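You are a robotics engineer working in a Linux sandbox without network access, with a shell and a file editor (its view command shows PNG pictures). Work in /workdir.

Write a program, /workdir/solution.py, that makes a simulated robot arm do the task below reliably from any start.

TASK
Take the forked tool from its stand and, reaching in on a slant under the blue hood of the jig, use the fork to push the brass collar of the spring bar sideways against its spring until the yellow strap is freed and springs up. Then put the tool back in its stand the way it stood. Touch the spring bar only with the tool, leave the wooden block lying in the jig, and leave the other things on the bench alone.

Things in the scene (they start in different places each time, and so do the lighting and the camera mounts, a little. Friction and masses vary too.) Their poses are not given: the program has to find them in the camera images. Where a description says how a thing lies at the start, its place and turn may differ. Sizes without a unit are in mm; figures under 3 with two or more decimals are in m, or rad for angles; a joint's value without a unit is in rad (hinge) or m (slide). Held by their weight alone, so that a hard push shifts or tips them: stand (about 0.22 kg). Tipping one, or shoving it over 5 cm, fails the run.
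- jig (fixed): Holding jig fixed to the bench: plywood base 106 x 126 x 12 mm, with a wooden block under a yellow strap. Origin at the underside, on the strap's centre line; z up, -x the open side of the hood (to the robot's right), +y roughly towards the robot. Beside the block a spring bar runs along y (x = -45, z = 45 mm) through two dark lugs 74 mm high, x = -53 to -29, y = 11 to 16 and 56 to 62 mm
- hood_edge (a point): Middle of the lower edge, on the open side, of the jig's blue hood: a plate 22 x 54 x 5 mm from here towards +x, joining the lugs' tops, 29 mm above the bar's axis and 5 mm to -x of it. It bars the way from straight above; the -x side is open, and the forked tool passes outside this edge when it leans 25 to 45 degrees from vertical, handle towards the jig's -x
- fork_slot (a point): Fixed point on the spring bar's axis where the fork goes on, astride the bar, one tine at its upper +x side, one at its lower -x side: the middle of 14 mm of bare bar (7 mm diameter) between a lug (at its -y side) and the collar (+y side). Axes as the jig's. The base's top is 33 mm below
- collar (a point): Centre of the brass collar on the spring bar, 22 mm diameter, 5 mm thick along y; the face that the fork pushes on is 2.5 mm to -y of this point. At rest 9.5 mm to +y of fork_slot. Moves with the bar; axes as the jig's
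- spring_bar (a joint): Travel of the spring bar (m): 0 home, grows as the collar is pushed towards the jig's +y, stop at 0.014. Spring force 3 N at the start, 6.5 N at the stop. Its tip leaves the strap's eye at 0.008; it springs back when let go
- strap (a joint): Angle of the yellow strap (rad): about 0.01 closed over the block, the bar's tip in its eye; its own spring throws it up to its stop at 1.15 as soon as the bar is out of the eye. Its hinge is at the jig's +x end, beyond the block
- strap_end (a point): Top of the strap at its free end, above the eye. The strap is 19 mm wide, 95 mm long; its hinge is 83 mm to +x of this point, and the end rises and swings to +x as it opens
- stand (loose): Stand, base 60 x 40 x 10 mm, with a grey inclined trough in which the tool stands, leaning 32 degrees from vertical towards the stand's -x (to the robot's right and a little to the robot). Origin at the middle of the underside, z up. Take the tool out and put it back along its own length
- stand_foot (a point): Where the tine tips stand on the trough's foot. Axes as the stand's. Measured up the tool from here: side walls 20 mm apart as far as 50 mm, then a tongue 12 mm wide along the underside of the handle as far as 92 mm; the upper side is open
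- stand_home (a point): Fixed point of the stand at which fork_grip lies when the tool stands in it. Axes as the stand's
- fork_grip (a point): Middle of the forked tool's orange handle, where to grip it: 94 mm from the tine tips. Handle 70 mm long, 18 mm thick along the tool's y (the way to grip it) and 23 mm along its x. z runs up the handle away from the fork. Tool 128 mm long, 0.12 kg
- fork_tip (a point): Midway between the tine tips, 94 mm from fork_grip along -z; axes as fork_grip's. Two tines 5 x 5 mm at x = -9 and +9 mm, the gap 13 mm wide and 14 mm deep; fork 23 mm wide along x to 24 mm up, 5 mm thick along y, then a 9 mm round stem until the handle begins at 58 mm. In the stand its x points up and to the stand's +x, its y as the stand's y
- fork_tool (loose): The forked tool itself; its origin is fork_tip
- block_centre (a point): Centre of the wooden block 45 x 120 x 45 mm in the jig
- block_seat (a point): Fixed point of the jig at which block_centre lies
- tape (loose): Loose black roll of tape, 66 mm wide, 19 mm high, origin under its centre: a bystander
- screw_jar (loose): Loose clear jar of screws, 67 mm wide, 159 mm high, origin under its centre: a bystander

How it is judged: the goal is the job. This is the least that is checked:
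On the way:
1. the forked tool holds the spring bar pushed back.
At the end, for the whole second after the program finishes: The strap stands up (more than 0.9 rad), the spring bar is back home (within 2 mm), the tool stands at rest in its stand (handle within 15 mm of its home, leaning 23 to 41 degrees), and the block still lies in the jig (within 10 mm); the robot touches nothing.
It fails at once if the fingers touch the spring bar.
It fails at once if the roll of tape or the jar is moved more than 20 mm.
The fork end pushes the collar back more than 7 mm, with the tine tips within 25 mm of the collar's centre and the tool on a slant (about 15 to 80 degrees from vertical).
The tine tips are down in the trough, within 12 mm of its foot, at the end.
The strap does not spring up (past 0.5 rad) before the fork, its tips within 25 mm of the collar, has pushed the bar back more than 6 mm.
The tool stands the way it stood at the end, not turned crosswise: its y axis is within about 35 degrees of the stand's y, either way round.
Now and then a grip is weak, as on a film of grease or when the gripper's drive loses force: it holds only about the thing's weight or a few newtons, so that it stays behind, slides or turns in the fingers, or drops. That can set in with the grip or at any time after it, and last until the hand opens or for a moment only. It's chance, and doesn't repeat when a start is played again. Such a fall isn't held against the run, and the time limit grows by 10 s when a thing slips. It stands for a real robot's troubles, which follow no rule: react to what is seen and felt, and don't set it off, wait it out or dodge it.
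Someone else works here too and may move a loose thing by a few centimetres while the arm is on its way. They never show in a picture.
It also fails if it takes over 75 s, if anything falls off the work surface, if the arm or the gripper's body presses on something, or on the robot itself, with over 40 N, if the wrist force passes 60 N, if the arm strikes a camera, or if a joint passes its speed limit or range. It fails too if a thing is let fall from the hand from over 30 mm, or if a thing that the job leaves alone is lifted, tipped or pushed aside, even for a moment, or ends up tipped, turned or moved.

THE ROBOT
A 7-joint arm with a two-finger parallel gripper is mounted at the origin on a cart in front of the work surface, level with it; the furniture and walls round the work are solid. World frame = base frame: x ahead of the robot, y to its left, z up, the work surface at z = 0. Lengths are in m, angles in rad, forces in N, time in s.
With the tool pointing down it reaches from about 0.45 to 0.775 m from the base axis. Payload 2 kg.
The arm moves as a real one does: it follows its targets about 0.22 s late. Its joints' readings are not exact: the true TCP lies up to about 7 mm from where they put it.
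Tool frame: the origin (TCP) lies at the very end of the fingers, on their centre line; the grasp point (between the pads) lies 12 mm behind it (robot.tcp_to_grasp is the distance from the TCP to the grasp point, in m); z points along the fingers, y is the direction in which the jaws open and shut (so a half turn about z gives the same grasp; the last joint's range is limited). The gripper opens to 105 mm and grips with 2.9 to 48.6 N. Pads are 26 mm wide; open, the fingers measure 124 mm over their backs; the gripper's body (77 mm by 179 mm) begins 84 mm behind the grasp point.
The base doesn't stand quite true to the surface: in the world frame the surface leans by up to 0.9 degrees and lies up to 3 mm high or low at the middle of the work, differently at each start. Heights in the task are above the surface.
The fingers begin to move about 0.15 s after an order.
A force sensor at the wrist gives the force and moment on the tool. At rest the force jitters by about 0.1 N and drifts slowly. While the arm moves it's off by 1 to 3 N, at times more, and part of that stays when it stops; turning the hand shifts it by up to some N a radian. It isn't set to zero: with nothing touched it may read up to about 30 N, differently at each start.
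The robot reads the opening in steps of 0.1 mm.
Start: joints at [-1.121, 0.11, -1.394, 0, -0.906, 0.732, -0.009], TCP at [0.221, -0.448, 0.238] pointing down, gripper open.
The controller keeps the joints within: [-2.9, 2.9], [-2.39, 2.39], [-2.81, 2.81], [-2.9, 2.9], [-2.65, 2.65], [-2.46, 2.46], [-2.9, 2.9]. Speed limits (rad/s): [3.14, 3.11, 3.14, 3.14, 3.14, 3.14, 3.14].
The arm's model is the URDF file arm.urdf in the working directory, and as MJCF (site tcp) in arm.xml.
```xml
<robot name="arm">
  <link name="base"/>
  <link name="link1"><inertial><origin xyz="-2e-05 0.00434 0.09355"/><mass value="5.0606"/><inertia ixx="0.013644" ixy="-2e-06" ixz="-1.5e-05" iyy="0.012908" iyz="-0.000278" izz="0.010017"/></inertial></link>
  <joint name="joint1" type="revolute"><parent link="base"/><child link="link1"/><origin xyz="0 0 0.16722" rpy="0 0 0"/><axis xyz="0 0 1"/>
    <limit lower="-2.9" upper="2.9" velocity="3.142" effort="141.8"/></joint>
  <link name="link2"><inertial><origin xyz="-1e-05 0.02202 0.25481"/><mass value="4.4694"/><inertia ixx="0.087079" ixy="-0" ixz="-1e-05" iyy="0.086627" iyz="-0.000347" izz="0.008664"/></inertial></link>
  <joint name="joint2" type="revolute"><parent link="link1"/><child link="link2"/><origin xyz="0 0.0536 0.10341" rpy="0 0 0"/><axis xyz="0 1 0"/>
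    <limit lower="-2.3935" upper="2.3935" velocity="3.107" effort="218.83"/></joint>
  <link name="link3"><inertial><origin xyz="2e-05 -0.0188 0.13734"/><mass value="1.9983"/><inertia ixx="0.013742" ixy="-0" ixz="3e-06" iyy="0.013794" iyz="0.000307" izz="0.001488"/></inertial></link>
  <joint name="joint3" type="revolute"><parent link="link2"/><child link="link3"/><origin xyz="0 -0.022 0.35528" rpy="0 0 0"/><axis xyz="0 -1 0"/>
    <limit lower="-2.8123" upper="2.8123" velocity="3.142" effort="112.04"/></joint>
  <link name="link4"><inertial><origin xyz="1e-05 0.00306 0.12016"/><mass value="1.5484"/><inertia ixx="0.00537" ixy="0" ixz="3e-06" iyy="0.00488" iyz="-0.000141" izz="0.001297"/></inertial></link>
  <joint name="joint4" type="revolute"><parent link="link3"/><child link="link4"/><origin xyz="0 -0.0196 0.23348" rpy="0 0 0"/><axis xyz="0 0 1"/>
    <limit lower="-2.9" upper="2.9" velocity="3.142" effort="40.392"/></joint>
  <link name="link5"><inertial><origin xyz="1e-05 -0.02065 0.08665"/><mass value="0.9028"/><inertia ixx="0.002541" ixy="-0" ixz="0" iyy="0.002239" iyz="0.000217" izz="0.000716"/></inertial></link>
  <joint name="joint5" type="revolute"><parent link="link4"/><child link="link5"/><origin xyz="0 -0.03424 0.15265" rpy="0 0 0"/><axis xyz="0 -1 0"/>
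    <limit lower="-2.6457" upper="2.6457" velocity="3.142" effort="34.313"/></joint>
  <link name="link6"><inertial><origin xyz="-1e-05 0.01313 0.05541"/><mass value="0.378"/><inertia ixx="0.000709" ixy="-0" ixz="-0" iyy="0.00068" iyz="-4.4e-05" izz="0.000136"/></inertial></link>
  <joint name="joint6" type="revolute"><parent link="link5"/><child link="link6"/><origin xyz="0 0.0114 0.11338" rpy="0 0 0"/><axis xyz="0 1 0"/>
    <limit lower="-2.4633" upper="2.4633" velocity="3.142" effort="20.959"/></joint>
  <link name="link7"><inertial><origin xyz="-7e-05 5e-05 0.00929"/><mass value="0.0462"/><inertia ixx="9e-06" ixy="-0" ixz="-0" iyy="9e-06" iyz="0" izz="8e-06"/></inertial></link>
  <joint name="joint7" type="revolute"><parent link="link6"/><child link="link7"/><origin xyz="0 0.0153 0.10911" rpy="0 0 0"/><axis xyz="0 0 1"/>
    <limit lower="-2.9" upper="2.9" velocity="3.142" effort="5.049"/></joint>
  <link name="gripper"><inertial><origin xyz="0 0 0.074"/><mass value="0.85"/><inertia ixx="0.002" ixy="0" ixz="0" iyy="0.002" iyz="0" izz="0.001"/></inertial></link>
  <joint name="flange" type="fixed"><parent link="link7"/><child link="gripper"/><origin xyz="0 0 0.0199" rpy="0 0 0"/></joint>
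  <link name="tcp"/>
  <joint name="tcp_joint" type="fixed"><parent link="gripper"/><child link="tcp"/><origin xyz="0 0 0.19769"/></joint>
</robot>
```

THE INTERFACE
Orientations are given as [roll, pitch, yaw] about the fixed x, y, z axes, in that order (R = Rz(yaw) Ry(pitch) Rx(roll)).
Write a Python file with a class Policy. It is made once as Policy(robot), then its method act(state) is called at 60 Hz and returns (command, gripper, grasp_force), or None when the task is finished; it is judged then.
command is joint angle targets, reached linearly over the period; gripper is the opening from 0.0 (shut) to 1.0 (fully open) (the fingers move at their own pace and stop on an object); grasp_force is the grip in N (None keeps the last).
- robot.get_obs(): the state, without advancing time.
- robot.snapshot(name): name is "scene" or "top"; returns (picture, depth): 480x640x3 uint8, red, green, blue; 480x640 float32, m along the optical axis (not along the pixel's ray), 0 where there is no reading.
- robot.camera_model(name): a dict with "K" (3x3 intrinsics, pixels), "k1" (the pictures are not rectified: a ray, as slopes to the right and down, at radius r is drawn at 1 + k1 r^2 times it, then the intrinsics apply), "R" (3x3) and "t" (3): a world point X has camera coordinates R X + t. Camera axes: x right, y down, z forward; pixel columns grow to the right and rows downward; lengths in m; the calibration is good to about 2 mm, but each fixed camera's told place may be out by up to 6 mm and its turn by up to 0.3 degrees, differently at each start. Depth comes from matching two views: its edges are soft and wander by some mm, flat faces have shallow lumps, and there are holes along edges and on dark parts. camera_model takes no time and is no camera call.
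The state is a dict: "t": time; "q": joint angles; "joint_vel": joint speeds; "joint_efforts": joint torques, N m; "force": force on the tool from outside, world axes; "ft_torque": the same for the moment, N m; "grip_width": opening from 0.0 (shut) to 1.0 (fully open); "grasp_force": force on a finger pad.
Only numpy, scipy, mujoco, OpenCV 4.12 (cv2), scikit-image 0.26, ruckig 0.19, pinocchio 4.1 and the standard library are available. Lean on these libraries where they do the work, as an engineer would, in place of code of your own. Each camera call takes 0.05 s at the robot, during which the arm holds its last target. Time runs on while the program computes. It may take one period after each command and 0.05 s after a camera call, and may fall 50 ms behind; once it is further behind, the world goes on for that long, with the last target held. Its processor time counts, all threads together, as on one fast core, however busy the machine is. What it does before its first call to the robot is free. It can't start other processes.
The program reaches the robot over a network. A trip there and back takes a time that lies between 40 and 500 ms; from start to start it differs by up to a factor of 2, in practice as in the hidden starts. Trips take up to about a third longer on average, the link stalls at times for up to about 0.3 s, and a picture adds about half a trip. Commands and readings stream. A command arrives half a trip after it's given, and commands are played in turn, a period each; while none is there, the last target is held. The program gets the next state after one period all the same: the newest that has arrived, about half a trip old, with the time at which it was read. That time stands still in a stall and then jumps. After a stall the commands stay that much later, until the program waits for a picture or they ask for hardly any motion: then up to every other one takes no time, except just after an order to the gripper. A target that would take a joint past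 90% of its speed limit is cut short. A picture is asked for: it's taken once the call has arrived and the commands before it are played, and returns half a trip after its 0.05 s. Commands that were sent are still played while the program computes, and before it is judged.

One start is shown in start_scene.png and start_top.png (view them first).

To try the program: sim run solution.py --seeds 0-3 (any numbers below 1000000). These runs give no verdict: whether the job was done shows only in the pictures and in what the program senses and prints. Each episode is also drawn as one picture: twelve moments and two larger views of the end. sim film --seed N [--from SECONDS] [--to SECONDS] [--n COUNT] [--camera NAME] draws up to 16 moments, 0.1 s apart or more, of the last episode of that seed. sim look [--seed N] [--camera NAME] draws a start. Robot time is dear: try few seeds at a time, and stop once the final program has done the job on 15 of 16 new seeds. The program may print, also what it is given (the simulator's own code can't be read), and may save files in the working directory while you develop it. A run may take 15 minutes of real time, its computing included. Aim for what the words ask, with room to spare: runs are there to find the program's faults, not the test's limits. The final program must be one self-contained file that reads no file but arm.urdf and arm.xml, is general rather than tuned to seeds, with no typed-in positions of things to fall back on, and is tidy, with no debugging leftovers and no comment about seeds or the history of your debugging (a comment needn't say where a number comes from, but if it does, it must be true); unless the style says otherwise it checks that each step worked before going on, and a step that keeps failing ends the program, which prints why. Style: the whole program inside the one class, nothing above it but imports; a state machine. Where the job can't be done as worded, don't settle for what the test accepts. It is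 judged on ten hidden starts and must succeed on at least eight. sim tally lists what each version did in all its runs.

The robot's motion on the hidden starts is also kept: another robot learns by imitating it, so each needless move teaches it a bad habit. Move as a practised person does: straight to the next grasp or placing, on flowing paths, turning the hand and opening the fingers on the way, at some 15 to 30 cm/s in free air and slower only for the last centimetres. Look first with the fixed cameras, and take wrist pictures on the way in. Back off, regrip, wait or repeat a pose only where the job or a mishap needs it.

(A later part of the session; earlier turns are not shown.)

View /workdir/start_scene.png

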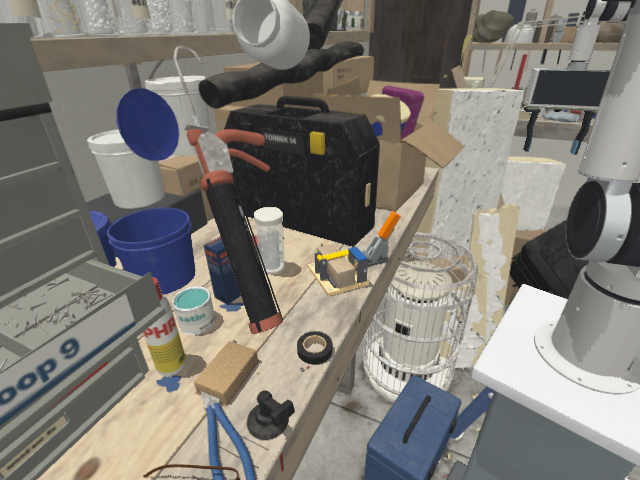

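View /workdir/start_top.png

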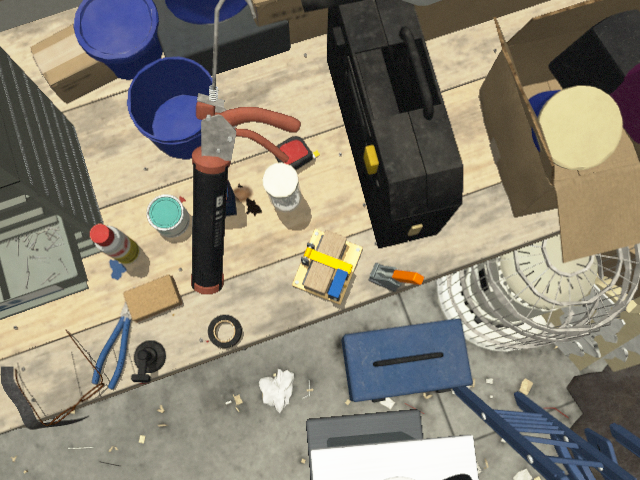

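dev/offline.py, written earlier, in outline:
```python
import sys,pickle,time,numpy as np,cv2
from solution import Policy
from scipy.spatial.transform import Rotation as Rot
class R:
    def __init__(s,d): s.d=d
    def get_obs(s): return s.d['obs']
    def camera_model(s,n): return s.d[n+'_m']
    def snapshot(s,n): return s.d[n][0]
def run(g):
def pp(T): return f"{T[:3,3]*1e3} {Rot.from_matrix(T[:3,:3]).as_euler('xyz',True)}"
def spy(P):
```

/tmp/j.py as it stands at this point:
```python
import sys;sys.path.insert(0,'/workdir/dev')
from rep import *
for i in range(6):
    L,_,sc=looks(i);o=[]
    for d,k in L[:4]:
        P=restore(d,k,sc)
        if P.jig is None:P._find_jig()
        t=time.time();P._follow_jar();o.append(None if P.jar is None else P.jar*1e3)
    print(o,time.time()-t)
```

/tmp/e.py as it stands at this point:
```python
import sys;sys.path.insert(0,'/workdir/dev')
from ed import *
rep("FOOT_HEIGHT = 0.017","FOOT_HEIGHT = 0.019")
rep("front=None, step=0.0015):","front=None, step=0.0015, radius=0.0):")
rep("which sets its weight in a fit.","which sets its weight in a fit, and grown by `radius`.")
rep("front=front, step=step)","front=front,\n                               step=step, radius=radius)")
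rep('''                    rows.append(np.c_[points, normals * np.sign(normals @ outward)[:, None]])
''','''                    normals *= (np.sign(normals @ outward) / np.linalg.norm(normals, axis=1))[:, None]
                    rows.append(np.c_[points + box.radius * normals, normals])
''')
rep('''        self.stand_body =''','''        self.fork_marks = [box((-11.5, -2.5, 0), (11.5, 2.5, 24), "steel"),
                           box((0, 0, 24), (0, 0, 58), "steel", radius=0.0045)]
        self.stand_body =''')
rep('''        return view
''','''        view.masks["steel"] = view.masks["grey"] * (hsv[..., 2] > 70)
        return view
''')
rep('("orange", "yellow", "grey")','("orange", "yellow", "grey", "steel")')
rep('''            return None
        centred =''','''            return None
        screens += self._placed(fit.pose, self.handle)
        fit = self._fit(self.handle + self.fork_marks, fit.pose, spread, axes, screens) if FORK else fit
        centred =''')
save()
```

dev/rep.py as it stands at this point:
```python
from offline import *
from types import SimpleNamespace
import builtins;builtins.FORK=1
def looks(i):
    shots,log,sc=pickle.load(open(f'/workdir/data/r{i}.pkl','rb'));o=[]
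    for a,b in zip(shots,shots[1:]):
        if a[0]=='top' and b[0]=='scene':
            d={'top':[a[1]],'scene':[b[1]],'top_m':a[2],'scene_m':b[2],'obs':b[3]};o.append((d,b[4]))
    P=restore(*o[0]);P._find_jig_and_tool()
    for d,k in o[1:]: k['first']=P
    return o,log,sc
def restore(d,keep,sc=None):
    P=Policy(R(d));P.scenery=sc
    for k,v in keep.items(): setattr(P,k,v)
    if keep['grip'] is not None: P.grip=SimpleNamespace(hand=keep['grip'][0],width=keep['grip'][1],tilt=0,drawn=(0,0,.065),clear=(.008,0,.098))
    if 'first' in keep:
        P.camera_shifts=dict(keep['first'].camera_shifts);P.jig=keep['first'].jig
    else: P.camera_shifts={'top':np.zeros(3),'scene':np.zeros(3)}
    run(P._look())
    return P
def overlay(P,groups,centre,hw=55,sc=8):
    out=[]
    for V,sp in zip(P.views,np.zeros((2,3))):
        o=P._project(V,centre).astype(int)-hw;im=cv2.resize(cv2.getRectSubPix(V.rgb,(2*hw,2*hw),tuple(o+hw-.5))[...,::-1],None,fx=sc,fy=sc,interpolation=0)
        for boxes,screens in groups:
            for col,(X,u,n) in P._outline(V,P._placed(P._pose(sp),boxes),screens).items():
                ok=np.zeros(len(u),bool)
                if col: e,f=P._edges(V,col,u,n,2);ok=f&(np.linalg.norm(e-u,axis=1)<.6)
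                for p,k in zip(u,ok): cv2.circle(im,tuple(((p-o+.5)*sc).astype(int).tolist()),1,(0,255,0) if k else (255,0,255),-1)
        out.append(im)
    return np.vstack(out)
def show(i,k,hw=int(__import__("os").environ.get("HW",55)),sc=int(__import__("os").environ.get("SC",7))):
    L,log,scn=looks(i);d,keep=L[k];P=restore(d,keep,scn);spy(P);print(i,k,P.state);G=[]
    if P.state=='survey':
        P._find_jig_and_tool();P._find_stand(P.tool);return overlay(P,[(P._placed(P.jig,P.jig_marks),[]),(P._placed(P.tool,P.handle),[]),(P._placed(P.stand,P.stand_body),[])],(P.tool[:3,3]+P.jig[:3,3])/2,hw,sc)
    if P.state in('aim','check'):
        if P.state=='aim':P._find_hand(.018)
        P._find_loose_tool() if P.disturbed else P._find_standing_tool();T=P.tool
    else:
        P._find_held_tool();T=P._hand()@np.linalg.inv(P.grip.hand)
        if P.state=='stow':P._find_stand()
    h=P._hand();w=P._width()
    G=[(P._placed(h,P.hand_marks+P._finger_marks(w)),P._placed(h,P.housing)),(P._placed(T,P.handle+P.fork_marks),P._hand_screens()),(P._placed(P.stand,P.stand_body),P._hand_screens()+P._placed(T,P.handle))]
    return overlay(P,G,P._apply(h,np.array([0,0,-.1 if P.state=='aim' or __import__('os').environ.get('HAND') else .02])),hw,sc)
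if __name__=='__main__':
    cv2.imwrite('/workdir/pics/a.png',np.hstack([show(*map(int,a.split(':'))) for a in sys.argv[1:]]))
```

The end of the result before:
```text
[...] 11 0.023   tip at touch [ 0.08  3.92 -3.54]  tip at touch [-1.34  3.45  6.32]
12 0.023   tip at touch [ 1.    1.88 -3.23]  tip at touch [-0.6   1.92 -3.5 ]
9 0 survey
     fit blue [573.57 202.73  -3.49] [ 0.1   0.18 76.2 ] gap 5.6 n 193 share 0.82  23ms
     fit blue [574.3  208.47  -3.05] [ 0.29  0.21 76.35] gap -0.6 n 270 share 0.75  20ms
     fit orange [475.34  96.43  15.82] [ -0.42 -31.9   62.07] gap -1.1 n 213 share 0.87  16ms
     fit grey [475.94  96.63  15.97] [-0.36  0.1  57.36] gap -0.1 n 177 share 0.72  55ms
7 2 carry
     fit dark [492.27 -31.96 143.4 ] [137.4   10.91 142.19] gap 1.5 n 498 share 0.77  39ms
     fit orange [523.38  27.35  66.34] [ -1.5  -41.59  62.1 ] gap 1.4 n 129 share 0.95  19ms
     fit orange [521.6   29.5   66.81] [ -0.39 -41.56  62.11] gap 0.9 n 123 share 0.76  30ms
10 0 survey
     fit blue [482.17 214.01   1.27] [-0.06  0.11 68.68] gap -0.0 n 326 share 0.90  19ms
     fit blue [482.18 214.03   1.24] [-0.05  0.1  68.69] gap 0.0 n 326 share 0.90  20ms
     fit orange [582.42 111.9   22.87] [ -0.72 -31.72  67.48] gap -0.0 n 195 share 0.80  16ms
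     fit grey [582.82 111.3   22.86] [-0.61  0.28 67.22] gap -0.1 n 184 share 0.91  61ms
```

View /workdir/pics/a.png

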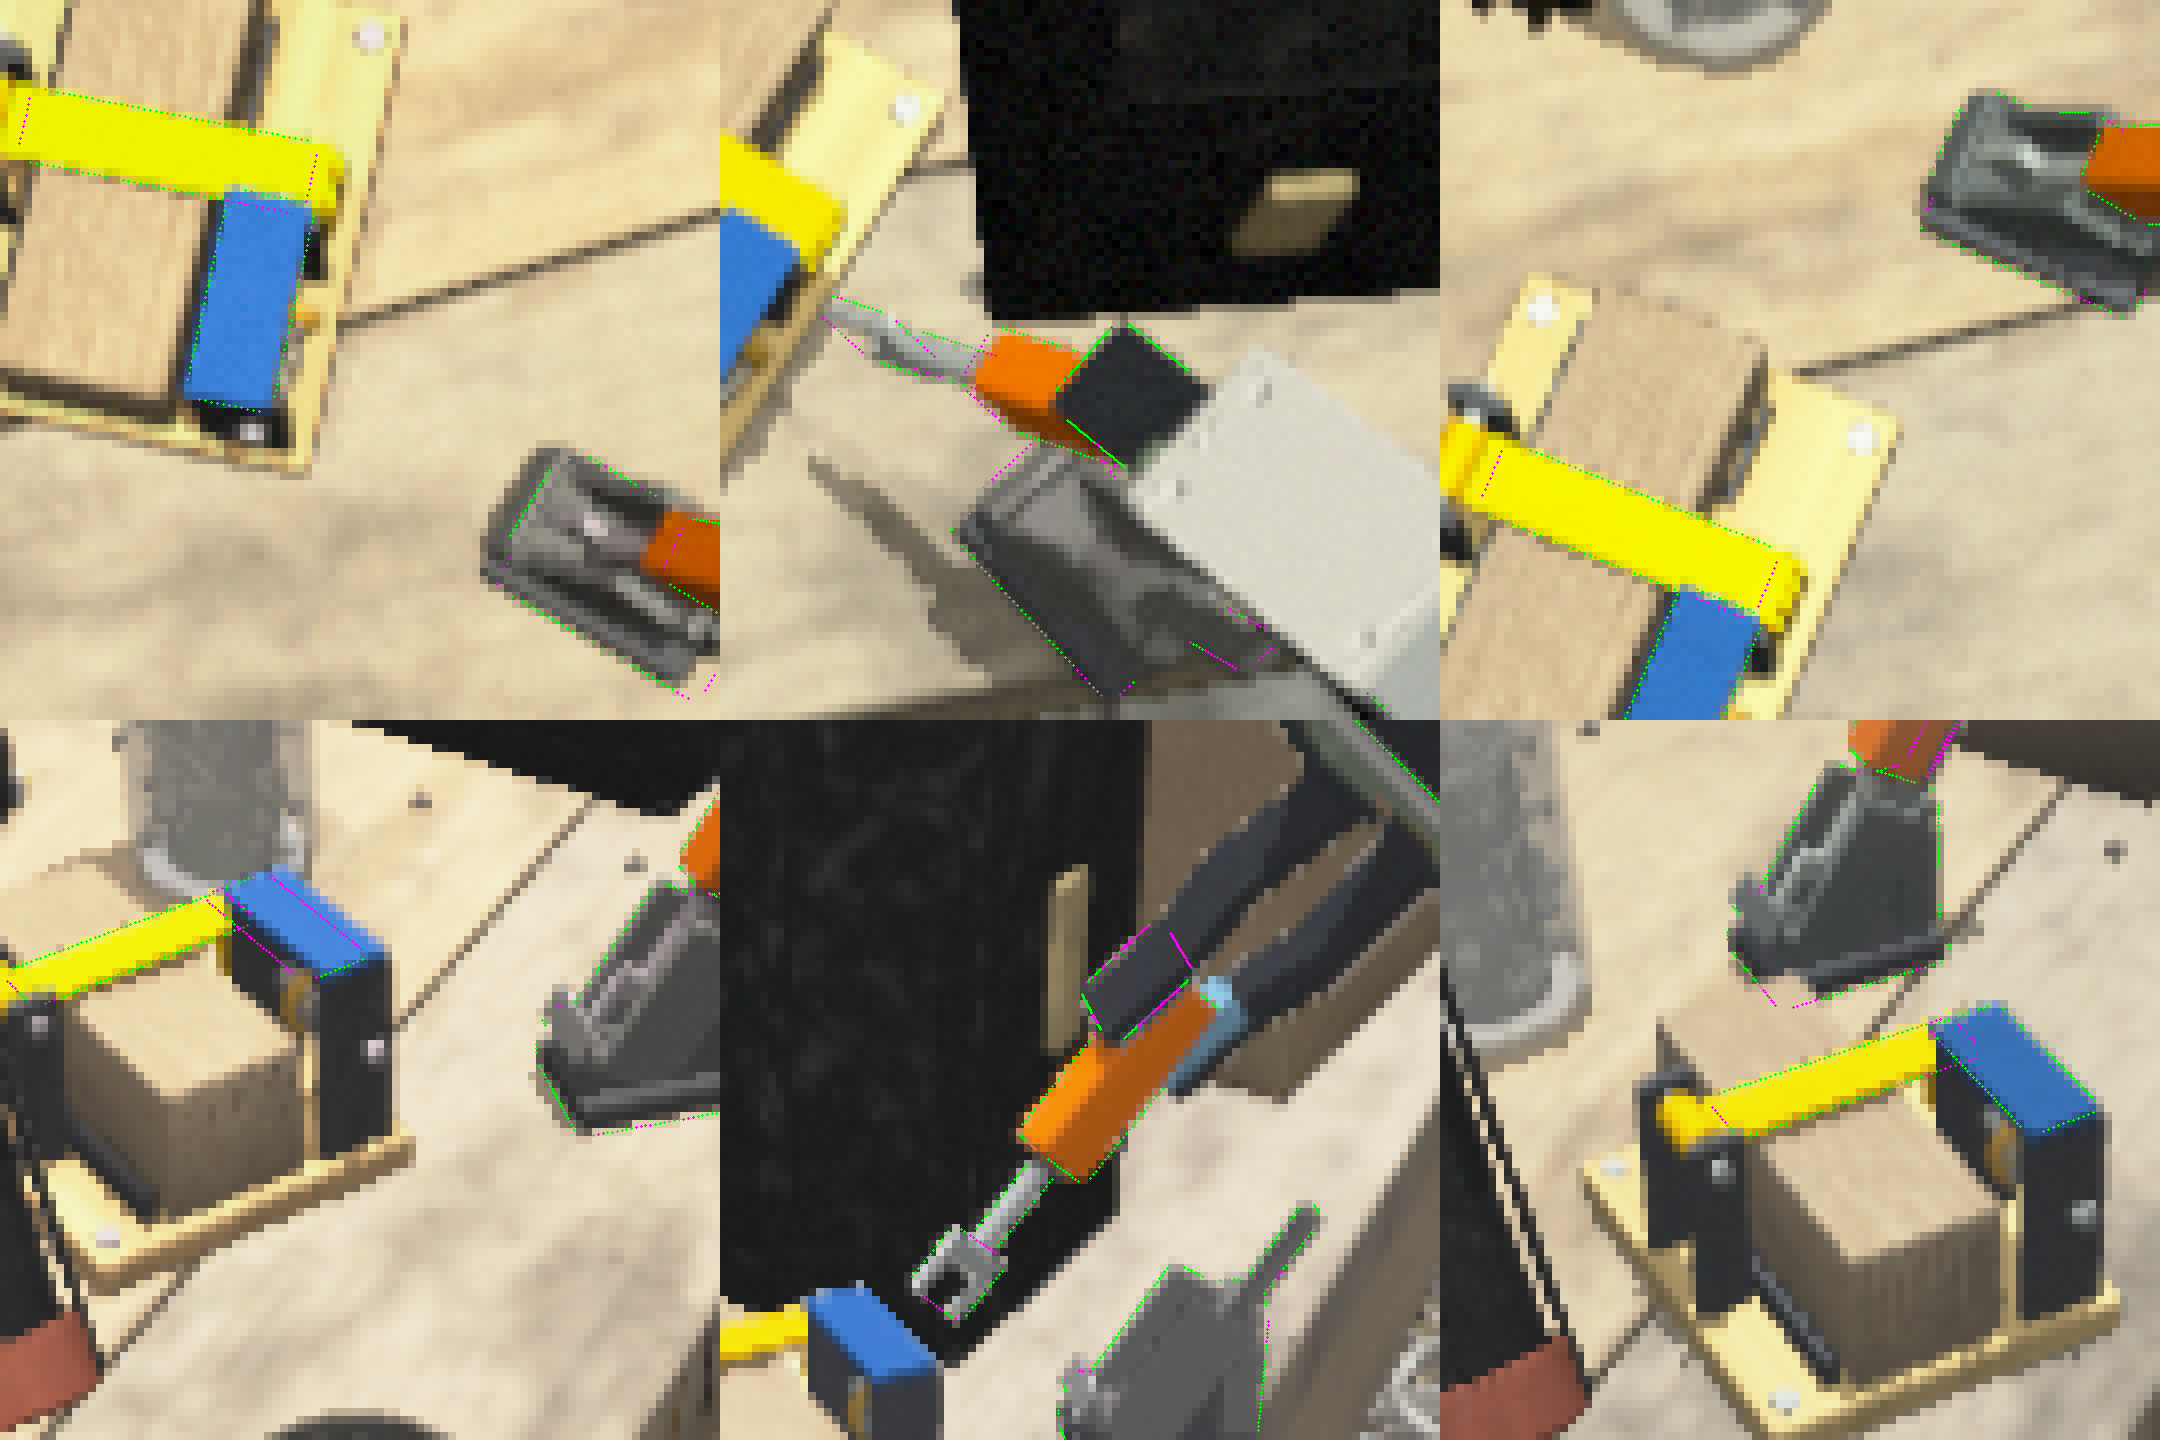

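```bash
cd /workdir; cp /tmp/s.py solution.py; sed -i 's/FOOT_HEIGHT = 0.017/FOOT_HEIGHT = 0.019/' solution.py; sed -i 's/P.handle+P.fork_marks/P.handle+P.fork/' dev/rep.py; cat > /tmp/d.py <<'E'
import sys;sys.path.insert(0,'/workdir/dev')
from rep import *
L,log,_=looks(9);P=restore(*L[0]);jig,tool=P._guess_jig(),P._guess_standing_tool();print(pp(jig),pp(tool))
gaps,shifts=np.linspace(-.03,.03,21),P._grid((.02,.02,.024))
for g,a,b in zip(gaps,P._search(P.jig_marks,[jig],shifts,P._placed(jig,P.strap_screen),gaps),P._search(P.handle,[tool],shifts,gaps=gaps)): print('%.0f'%(g*1e3),(a[0]-jig)[:3,3]*1e3,a[1],(b[0]-tool)[:3,3]*1e3,b[1])
for i in(12,10):
  L,log,_=looks(i);P=restore(*L[2]);H=L[1][1]['first']._home();k=[j for j,l in enumerate(log) if l[3]=='carry'][0]
  for l in log[k-50:k+60:5]: print(l[3],'%.1f %.0f'%(l[0]['grip_width']*105,l[0]['grasp_force']),l[5]@H[:3,:3],(P._fk(l[0]['q'])[:3,3]-P._fk(log[k][1])[:3,3])@H[:3,:3]*1e3)
E
python3 /tmp/d.py; HW=40 SC=9 python3 dev/rep.py 12:1 10:1 12:2
```

View /workdir/pics/a.png

```text
[569.44 206.77  -6.05] [ 0.    0.   77.09] [469.48  99.    13.04] [  0.   -32.    62.12]
-30 [-16. -10.  24.] 168.99999248981476 [20. 12. 10.] 121.0000003035558
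-27 [-14. -10.  24.] 172.99999022483826 [20.  6.  6.] 121.0000002743073
-24 [-12.  -8.  22.] 193.99998730421066 [20.  4.  4.] 120.00000047683716
-21 [-12.  -8.  22.] 193.99998730421066 [14. 10. 10.] 120.00000298023224
-18 [-2. 20. 18.] 224.99996453523636 [ 6. 20. 16.] 131.99999523162842
-15 [ 0. 20. 18.] 226.9999721646309 [ 4. 20. 18.] 149.99999237060547
-12 [ 0. 12. 12.] 220.9999601840973 [ 2. 20. 18.] 159.99999237060547
-9 [ 0. 12. 12.] 245.9999601840973 [ 2. 18. 16.] 173.99999237060547
-6 [ 0. 12. 12.] 253.9999532699585 [ 4. 14. 14.] 178.99999237060547
-3 [ 0. 12. 14.] 255.9999761581421 [ 4. 10. 12.] 201.99998474121094
0 [2. 0. 4.] 300.99996185302734 [4. 6. 8.] 201.99998474121094
3 [2. 2. 4.] 304.9999580383301 [4. 4. 8.] 217.99998474121094
6 [2. 2. 8.] 327.99998474121094 [4. 0. 6.] 237.99998474121094
9 [2. 2. 6.] 323.9999771118164 [4. 0. 6.] 237.99998474121094
12 [4. 2. 2.] 283.9999771118164 [ 4. -2.  4.] 203.99999237060547
15 [ 6. -6.  0.] 259.9999771118164 [ 6. -8.  0.] 199.99998474121094
18 [ 4. -6.  2.] 243.99998474121094 [  6. -12.  -2.] 185.99998474121094
21 [  6. -10.  -2.] 233.99999475479126 [  6. -14.  -2.] 177.99999237060547
24 [ 10. -18. -12.] 217.9999725818634 [  8. -20.  -8.] 167.99999237060547
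27 [  8. -18.  -8.] 218.99998325109482 [  8. -18.  -6.] 154.99999237060547
30 [14. 10. -8.] 210.99997520446777 [  4. -20.  -6.] 128.99999856948853
grasp 56.0 0 [0.32 0.84 0.34] [-0.55 27.29 28.46]
grasp 56.0 0 [-0.73  0.19  0.22] [-0.36 20.71 19.44]
grasp 56.0 0 [-0.75 -0.26 -0.98] [-0.83 15.14 11.22]
grasp 56.0 0 [ 0.04  1.07 -0.29] [-0.19 10.17  3.92]
grasp 56.0 0 [-0.43  0.64 -0.21] [ 0.55  6.9  -1.07]
grasp 56.0 0 [-0.48  0.69 -0.58] [ 0.07  5.3  -3.09]
grasp 56.0 0 [-0.45 -0.23 -0.67] [ 0.18  3.53 -2.72]
grasp 56.0 0 [ 0.33  0.12 -0.51] [ 0.62  1.86 -1.45]
grasp 54.1 0 [0.5  0.44 0.36] [ 0.57  1.49 -1.17]
grasp 46.5 0 [0.15 0.68 0.07] [ 0.39  1.03 -0.83]
carry 22.9 25 [1.63 0.36 0.63] [ 0.17  0.38 -0.35]
carry 22.9 25 [ 0.25  0.7  -1.01] [ 0.21  0.25 -0.26]
carry 22.9 25 [ 0.73  0.58 -0.88] [ 0.15  0.21 -0.24]
carry 22.9 25 [ 0.68  0.6  -0.55] [ 0.08  0.2  -0.23]
carry 22.9 25 [ 0.58  0.61 -0.53] [ 0.06  0.19 -0.22]
carry 22.9 25 [-0.29 -0.09 -1.96] [ 0.13  0.   -0.07]
carry 22.9 25 [-0.24  0.49 -1.25] [ 0.33 -0.32  0.2 ]
carry 22.9 25 [-0.03  0.31 -0.49] [-0.33 -0.54  0.53]
carry 22.9 25 [-0.03  0.31 -0.49] [-0.33 -0.54  0.53]
carry 22.9 25 [-1.49 -0.19 -1.6 ] [-3.8  -0.13  7.88]
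carry 22.9 25 [-0.37  1.8  -2.02] [-0.95 -0.12 13.56]
carry 22.9 25 [ 0.43  0.46 -0.91] [ 9.45 -2.8  23.51]
grasp 56.0 0 [-1.39  0.05  0.07] [-2.91 31.75 22.26]
grasp 56.0 0 [ 0.64 -0.52 -0.29] [-0.89 26.87 17.58]
grasp 56.0 0 [0.08 0.62 0.44] [-1.13 15.44  5.26]
grasp 56.0 0 [ 0.32  0.48 -0.06] [-1.48 11.44  1.05]
grasp 56.0 0 [-0.76 -0.91 -0.4 ] [-1.47  6.68 -2.37]
grasp 56.0 0 [-0.52 -1.05 -0.56] [-0.77  3.69 -2.31]
grasp 56.0 0 [-0.53 -0.27  0.13] [-0.19  2.11 -1.4 ]
grasp 54.1 0 [-0.19 -0.39  0.06] [ 0.15  1.08 -0.55]
grasp 42.6 0 [-0.17 -0.2   0.57] [ 0.2   0.61 -0.14]
grasp 34.3 0 [ 0.12 -0.5   0.63] [0.22 0.41 0.03]
carry 22.9 25 [ 0.24 -0.41  0.29] [0.23 0.21 0.2 ]
carry 22.9 25 [0.6  0.19 1.41] [0.13 0.08 0.16]
carry 22.9 25 [0.52 0.47 2.08] [ 0.11 -0.02  0.14]
carry 22.9 25 [ 0.31 -0.04  1.45] [ 0.16 -0.11  0.15]
carry 22.9 25 [0.16 0.46 1.74] [ 0.14 -0.13  0.14]
carry 22.9 25 [0.16 0.2  2.02] [ 0.14 -0.13  0.14]
carry 22.9 25 [ 0.87 -0.63 -0.37] [-0.43 -0.45  0.47]
carry 22.9 25 [-0.2  -1.2  -0.18] [-4.3  -0.46  2.72]
carry 22.9 25 [-0.58 -0.67 -1.07] [-5.97  0.36  6.83]
carry 22.9 25 [-0.95 -0.79  0.29] [-4.44  0.6  11.35]
carry 22.9 25 [-1.03 -1.13 -0.93] [ 4.85 -0.38 18.8 ]
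carry 22.9 25 [ 0.03 -1.18 -0.32] [17.4  -0.04 28.12]
12 1 aim
     fit dark [530.21  37.83 130.45] [142.35  31.11 123.94] gap -0.2 n 713 share 0.62  82ms
     fit orange [603.89  94.24   9.71] [ -0.92 -32.11  57.09] gap -0.4 n 204 share 0.97  14ms
10 1 aim
     fit dark [507.95  52.37 153.82] [138.08  37.45 127.76] gap 0.9 n 689 share 0.61  64ms
     fit orange [582.45 111.58  22.68] [ -1.38 -31.47  68.57] gap -0.1 n 199 share 0.82  15ms
12 2 carry
     fit dark [452.54  60.82 142.11] [130.53  27.   139.07] gap -1.1 n 614 share 0.68  46ms
     fit orange [464.6  130.35  63.03] [ -1.11 -42.62  77.11] gap -0.2 n 128 share 0.97  14ms
```

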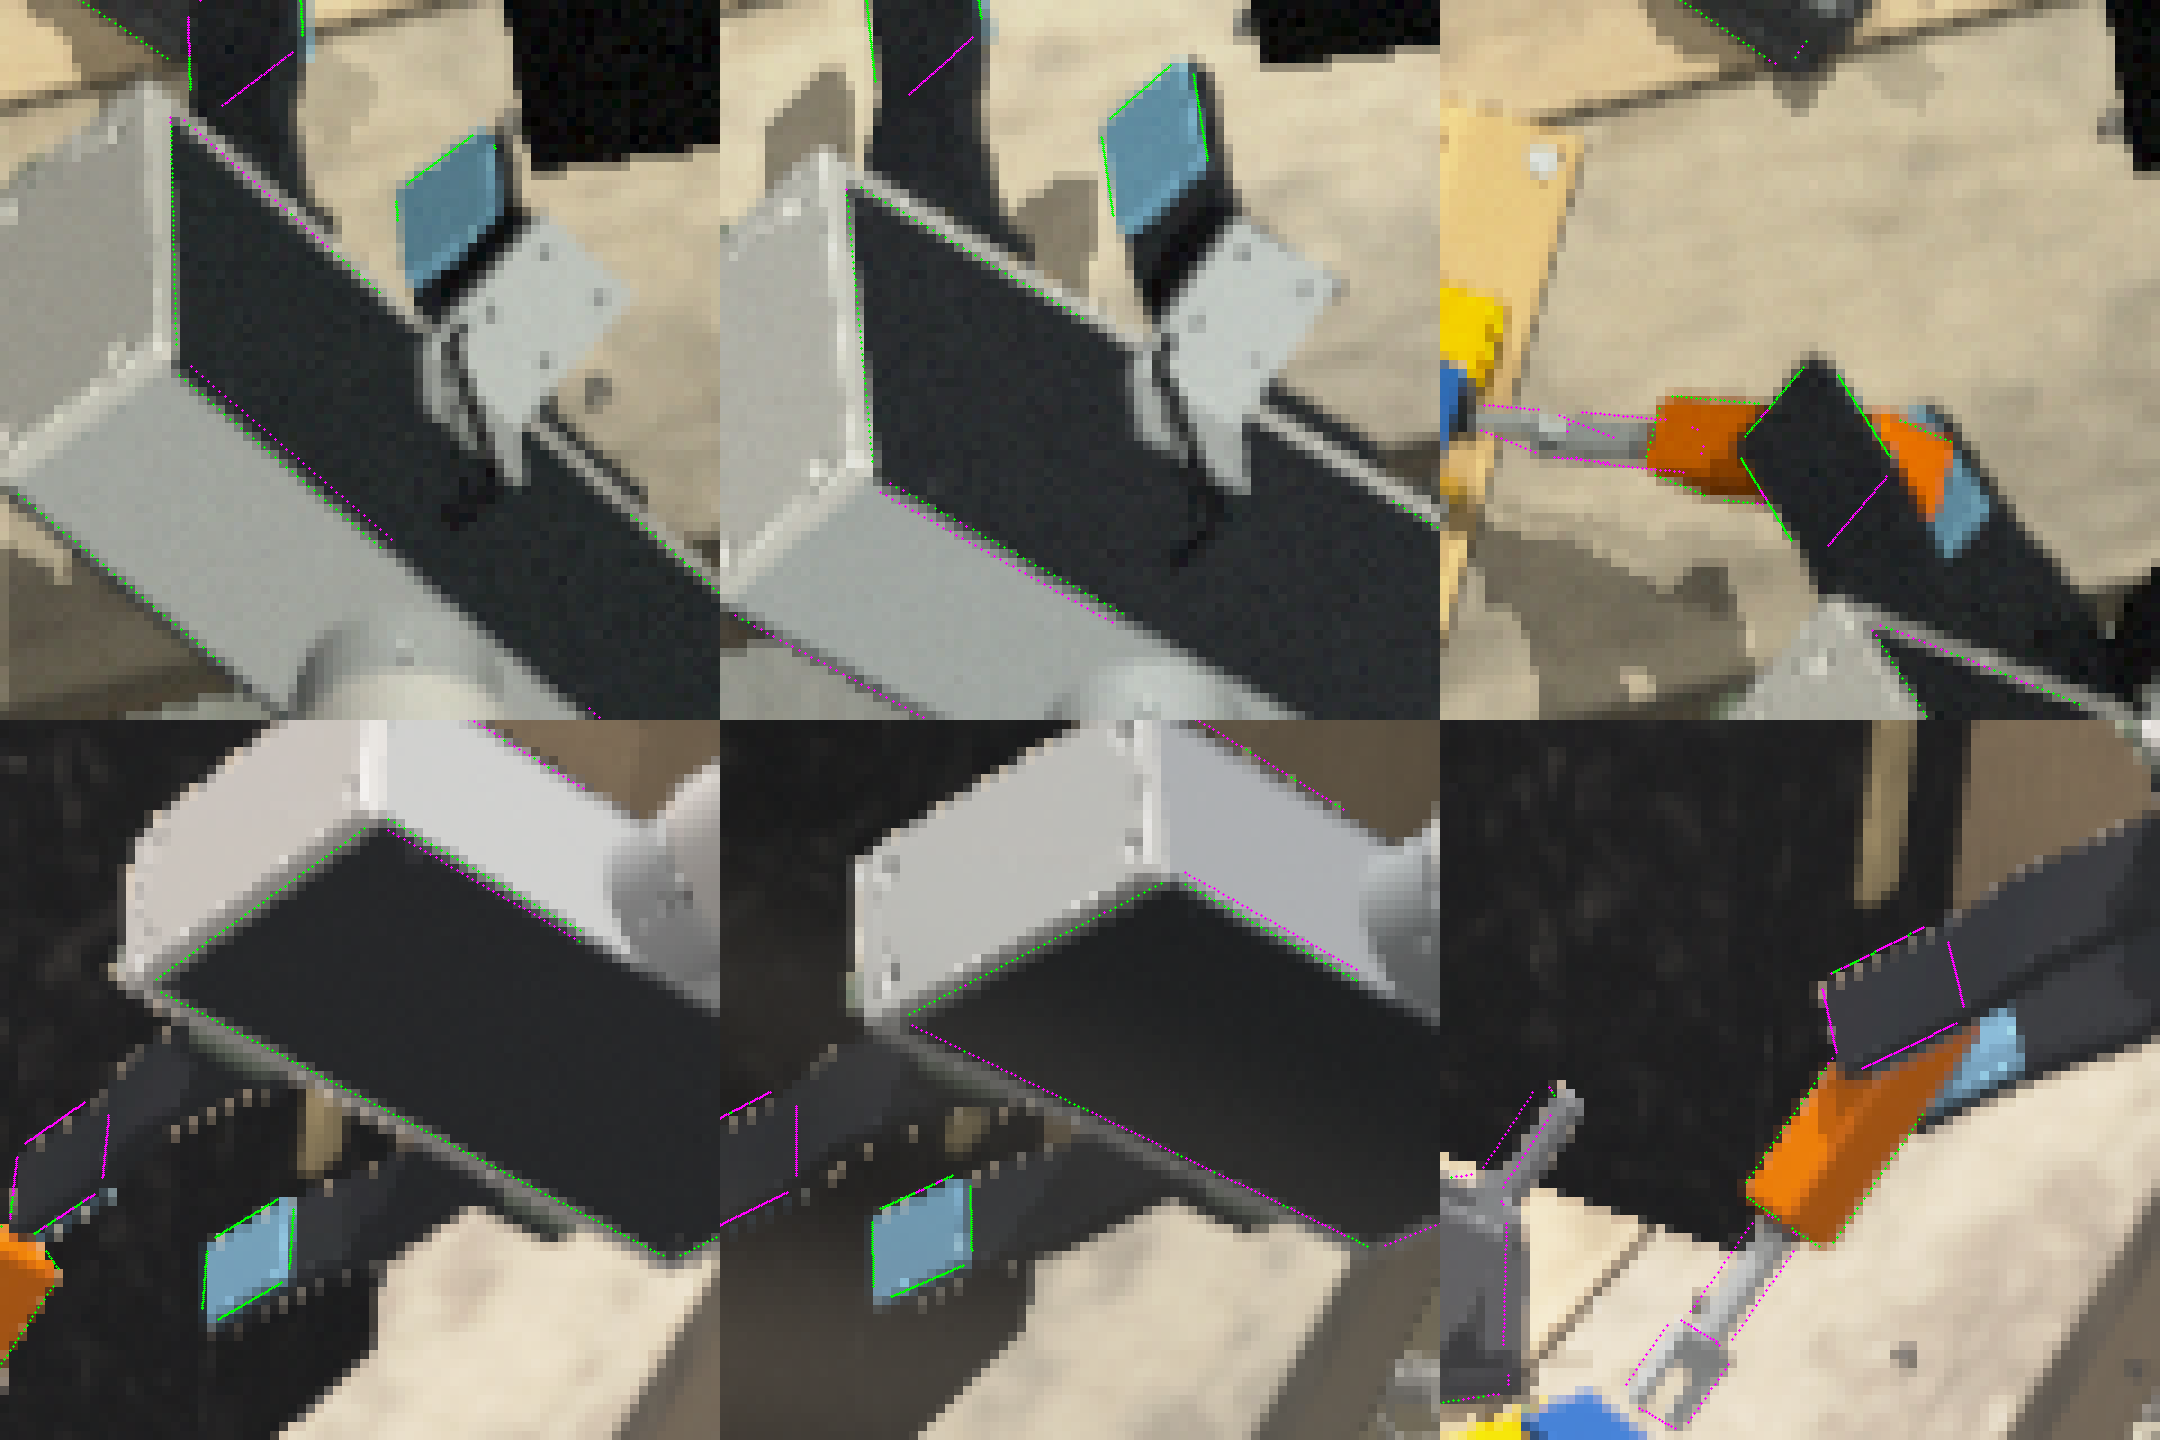

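```bash
cd /workdir; cat > dev/lag.py <<'E'
from offline import *
from scipy.optimize import least_squares
from scipy.signal import lfilter
lead=np.array(eval(sys.argv[1]))*np.ones(7)
for i in map(int,sys.argv[2:]):
    _,log,_=pickle.load(open(f'data/r{i}.pkl','rb'));T=np.array([l[0]['t'] for l in log]);Q=np.array([l[0]['q'] for l in log]);C=np.array([l[1] for l in log]);S=[l[3] for l in log]
    U=C+lead*60*np.diff(C,axis=0,prepend=C[:1])
    for state in('reach','carry','stow'):
        k=np.array([j for j,s in enumerate(S) if s==state]);k=k[:np.argmax(np.r_[np.diff(k),9]>1)+1]
        if state=='stow':k=k[50:]
        u=U[k];t=T[k];q=Q[k];t=t-t[0];n=len(k)
        def sim(p,j):
            a=np.exp(-1/60/max(p[1+j],.005));y=lfilter([1-a],[1,-a],u[:,j]-u[0,j])+u[0,j];return np.interp(t-p[0],np.arange(n)/60,y)
        r=least_squares(lambda p:np.concatenate([(sim(p,j)-q[:,j])[25:]/(np.ptp(u[:,j])+.02) for j in range(7)]),[.3]+[.1]*7)
        print(i,state,'delay %.2f'%r.x[0],'tau',np.round(r.x[1:],3).tolist(),'rms %.4f'%np.sqrt(np.mean(r.fun**2)),np.ptp(u,axis=0))
E
python3 dev/lag.py .11 6 7 8 10 12 4
```

```text
6 reach delay 1.59 tau [0.254, 0.202, 0.222, 0.235, 0.298, 0.233, 0.224] rms 0.0096 [0.62 0.42 0.71 0.64 0.17 0.28 0.36]
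6 carry delay 0.49 tau [0.124, 0.122, 0.142, 0.14, 0.128, 0.124, 0.129] rms 0.0097 [0.15 0.15 0.23 0.21 0.11 0.18 0.16]
6 stow delay 0.58 tau [0.138, 0.166, 0.066, 0.062, 0.215, 0.104, 0.061] rms 0.1000 [0.05 0.05 0.24 0.22 0.04 0.06 0.16]
7 reach delay 1.60 tau [0.171, 0.143, 0.152, 0.156, 0.2, 0.155, 0.169] rms 0.0039 [0.43 0.62 0.89 0.59 0.17 0.4  0.06]
7 carry delay 0.42 tau [0.131, 0.141, 0.127, 0.146, 0.141, 0.125, 0.128] rms 0.0133 [0.17 0.37 0.19 0.28 0.11 0.27 0.42]
7 stow delay 0.49 tau [0.118, 0.101, 0.16, 0.094, 0.105, 0.204, 0.09] rms 0.0883 [0.09 0.38 0.08 0.27 0.08 0.06 0.41]
8 reach delay 1.35 tau [0.225, 0.197, 0.209, 0.214, 0.282, 0.21, 0.209] rms 0.0090 [0.56 0.49 0.81 0.65 0.17 0.33 0.3 ]
8 carry delay 0.37 tau [0.146, 0.141, 0.131, 0.145, 0.147, 0.131, 0.125] rms 0.0220 [0.22 0.2  0.12 0.26 0.14 0.18 0.07]
8 stow delay 0.46 tau [0.11, 0.109, 0.116, 0.107, 0.104, 0.105, 0.14] rms 0.0424 [0.21 0.2  0.06 0.26 0.12 0.17 0.02]
10 reach delay 1.54 tau [0.162, 0.095, 0.092, 0.158, 0.162, 0.156, 0.187] rms 0.0168 [1.3  0.79 1.11 0.73 0.5  1.03 1.11]
10 carry delay 0.40 tau [0.181, 0.154, 0.157, 0.158, 0.148, 0.151, 0.147] rms 0.0070 [0.27 0.6  0.41 0.34 0.8  0.69 0.58]
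10 stow delay 0.45 tau [0.13, 0.102, 0.116, 0.142, 0.13, 0.128, 0.139] rms 0.0602 [0.14 0.65 0.45 0.36 0.35 0.36 0.27]
12 reach delay 1.97 tau [0.022, 0.018, 0.025, -1.422, 0.03, 0.021, 0.001] rms 0.0060 [1.3  0.68 1.   0.67 0.49 0.82 1.26]
12 carry delay 0.57 tau [0.175, 0.163, 0.181, 0.161, 0.133, 0.162, 0.157] rms 0.0120 [0.83 0.53 0.39 1.59 0.33 0.62 2.06]
12 stow delay 0.48 tau [0.14, 0.142, 0.133, 0.127, 0.183, 0.138, 0.123] rms 0.0257 [0.93 0.45 0.41 1.42 0.18 0.6  1.94]
4 reach delay 1.29 tau [0.171, 0.176, 0.194, 0.172, 0.213, 0.199, 0.149] rms 0.0091 [0.36 0.06 0.44 0.58 0.1  0.22 1.29]
4 carry delay 0.34 tau [0.132, 0.12, 0.135, 0.143, 0.116, 0.113, 0.112] rms 0.0147 [0.21 0.12 0.17 0.14 0.11 0.16 0.23]
4 stow delay 0.41 tau [0.075, 0.089, 0.074, 0.073, 0.162, 0.141, 0.07] rms 0.0574 [0.19 0.04 0.16 0.14 0.05 0.02 0.24]
```

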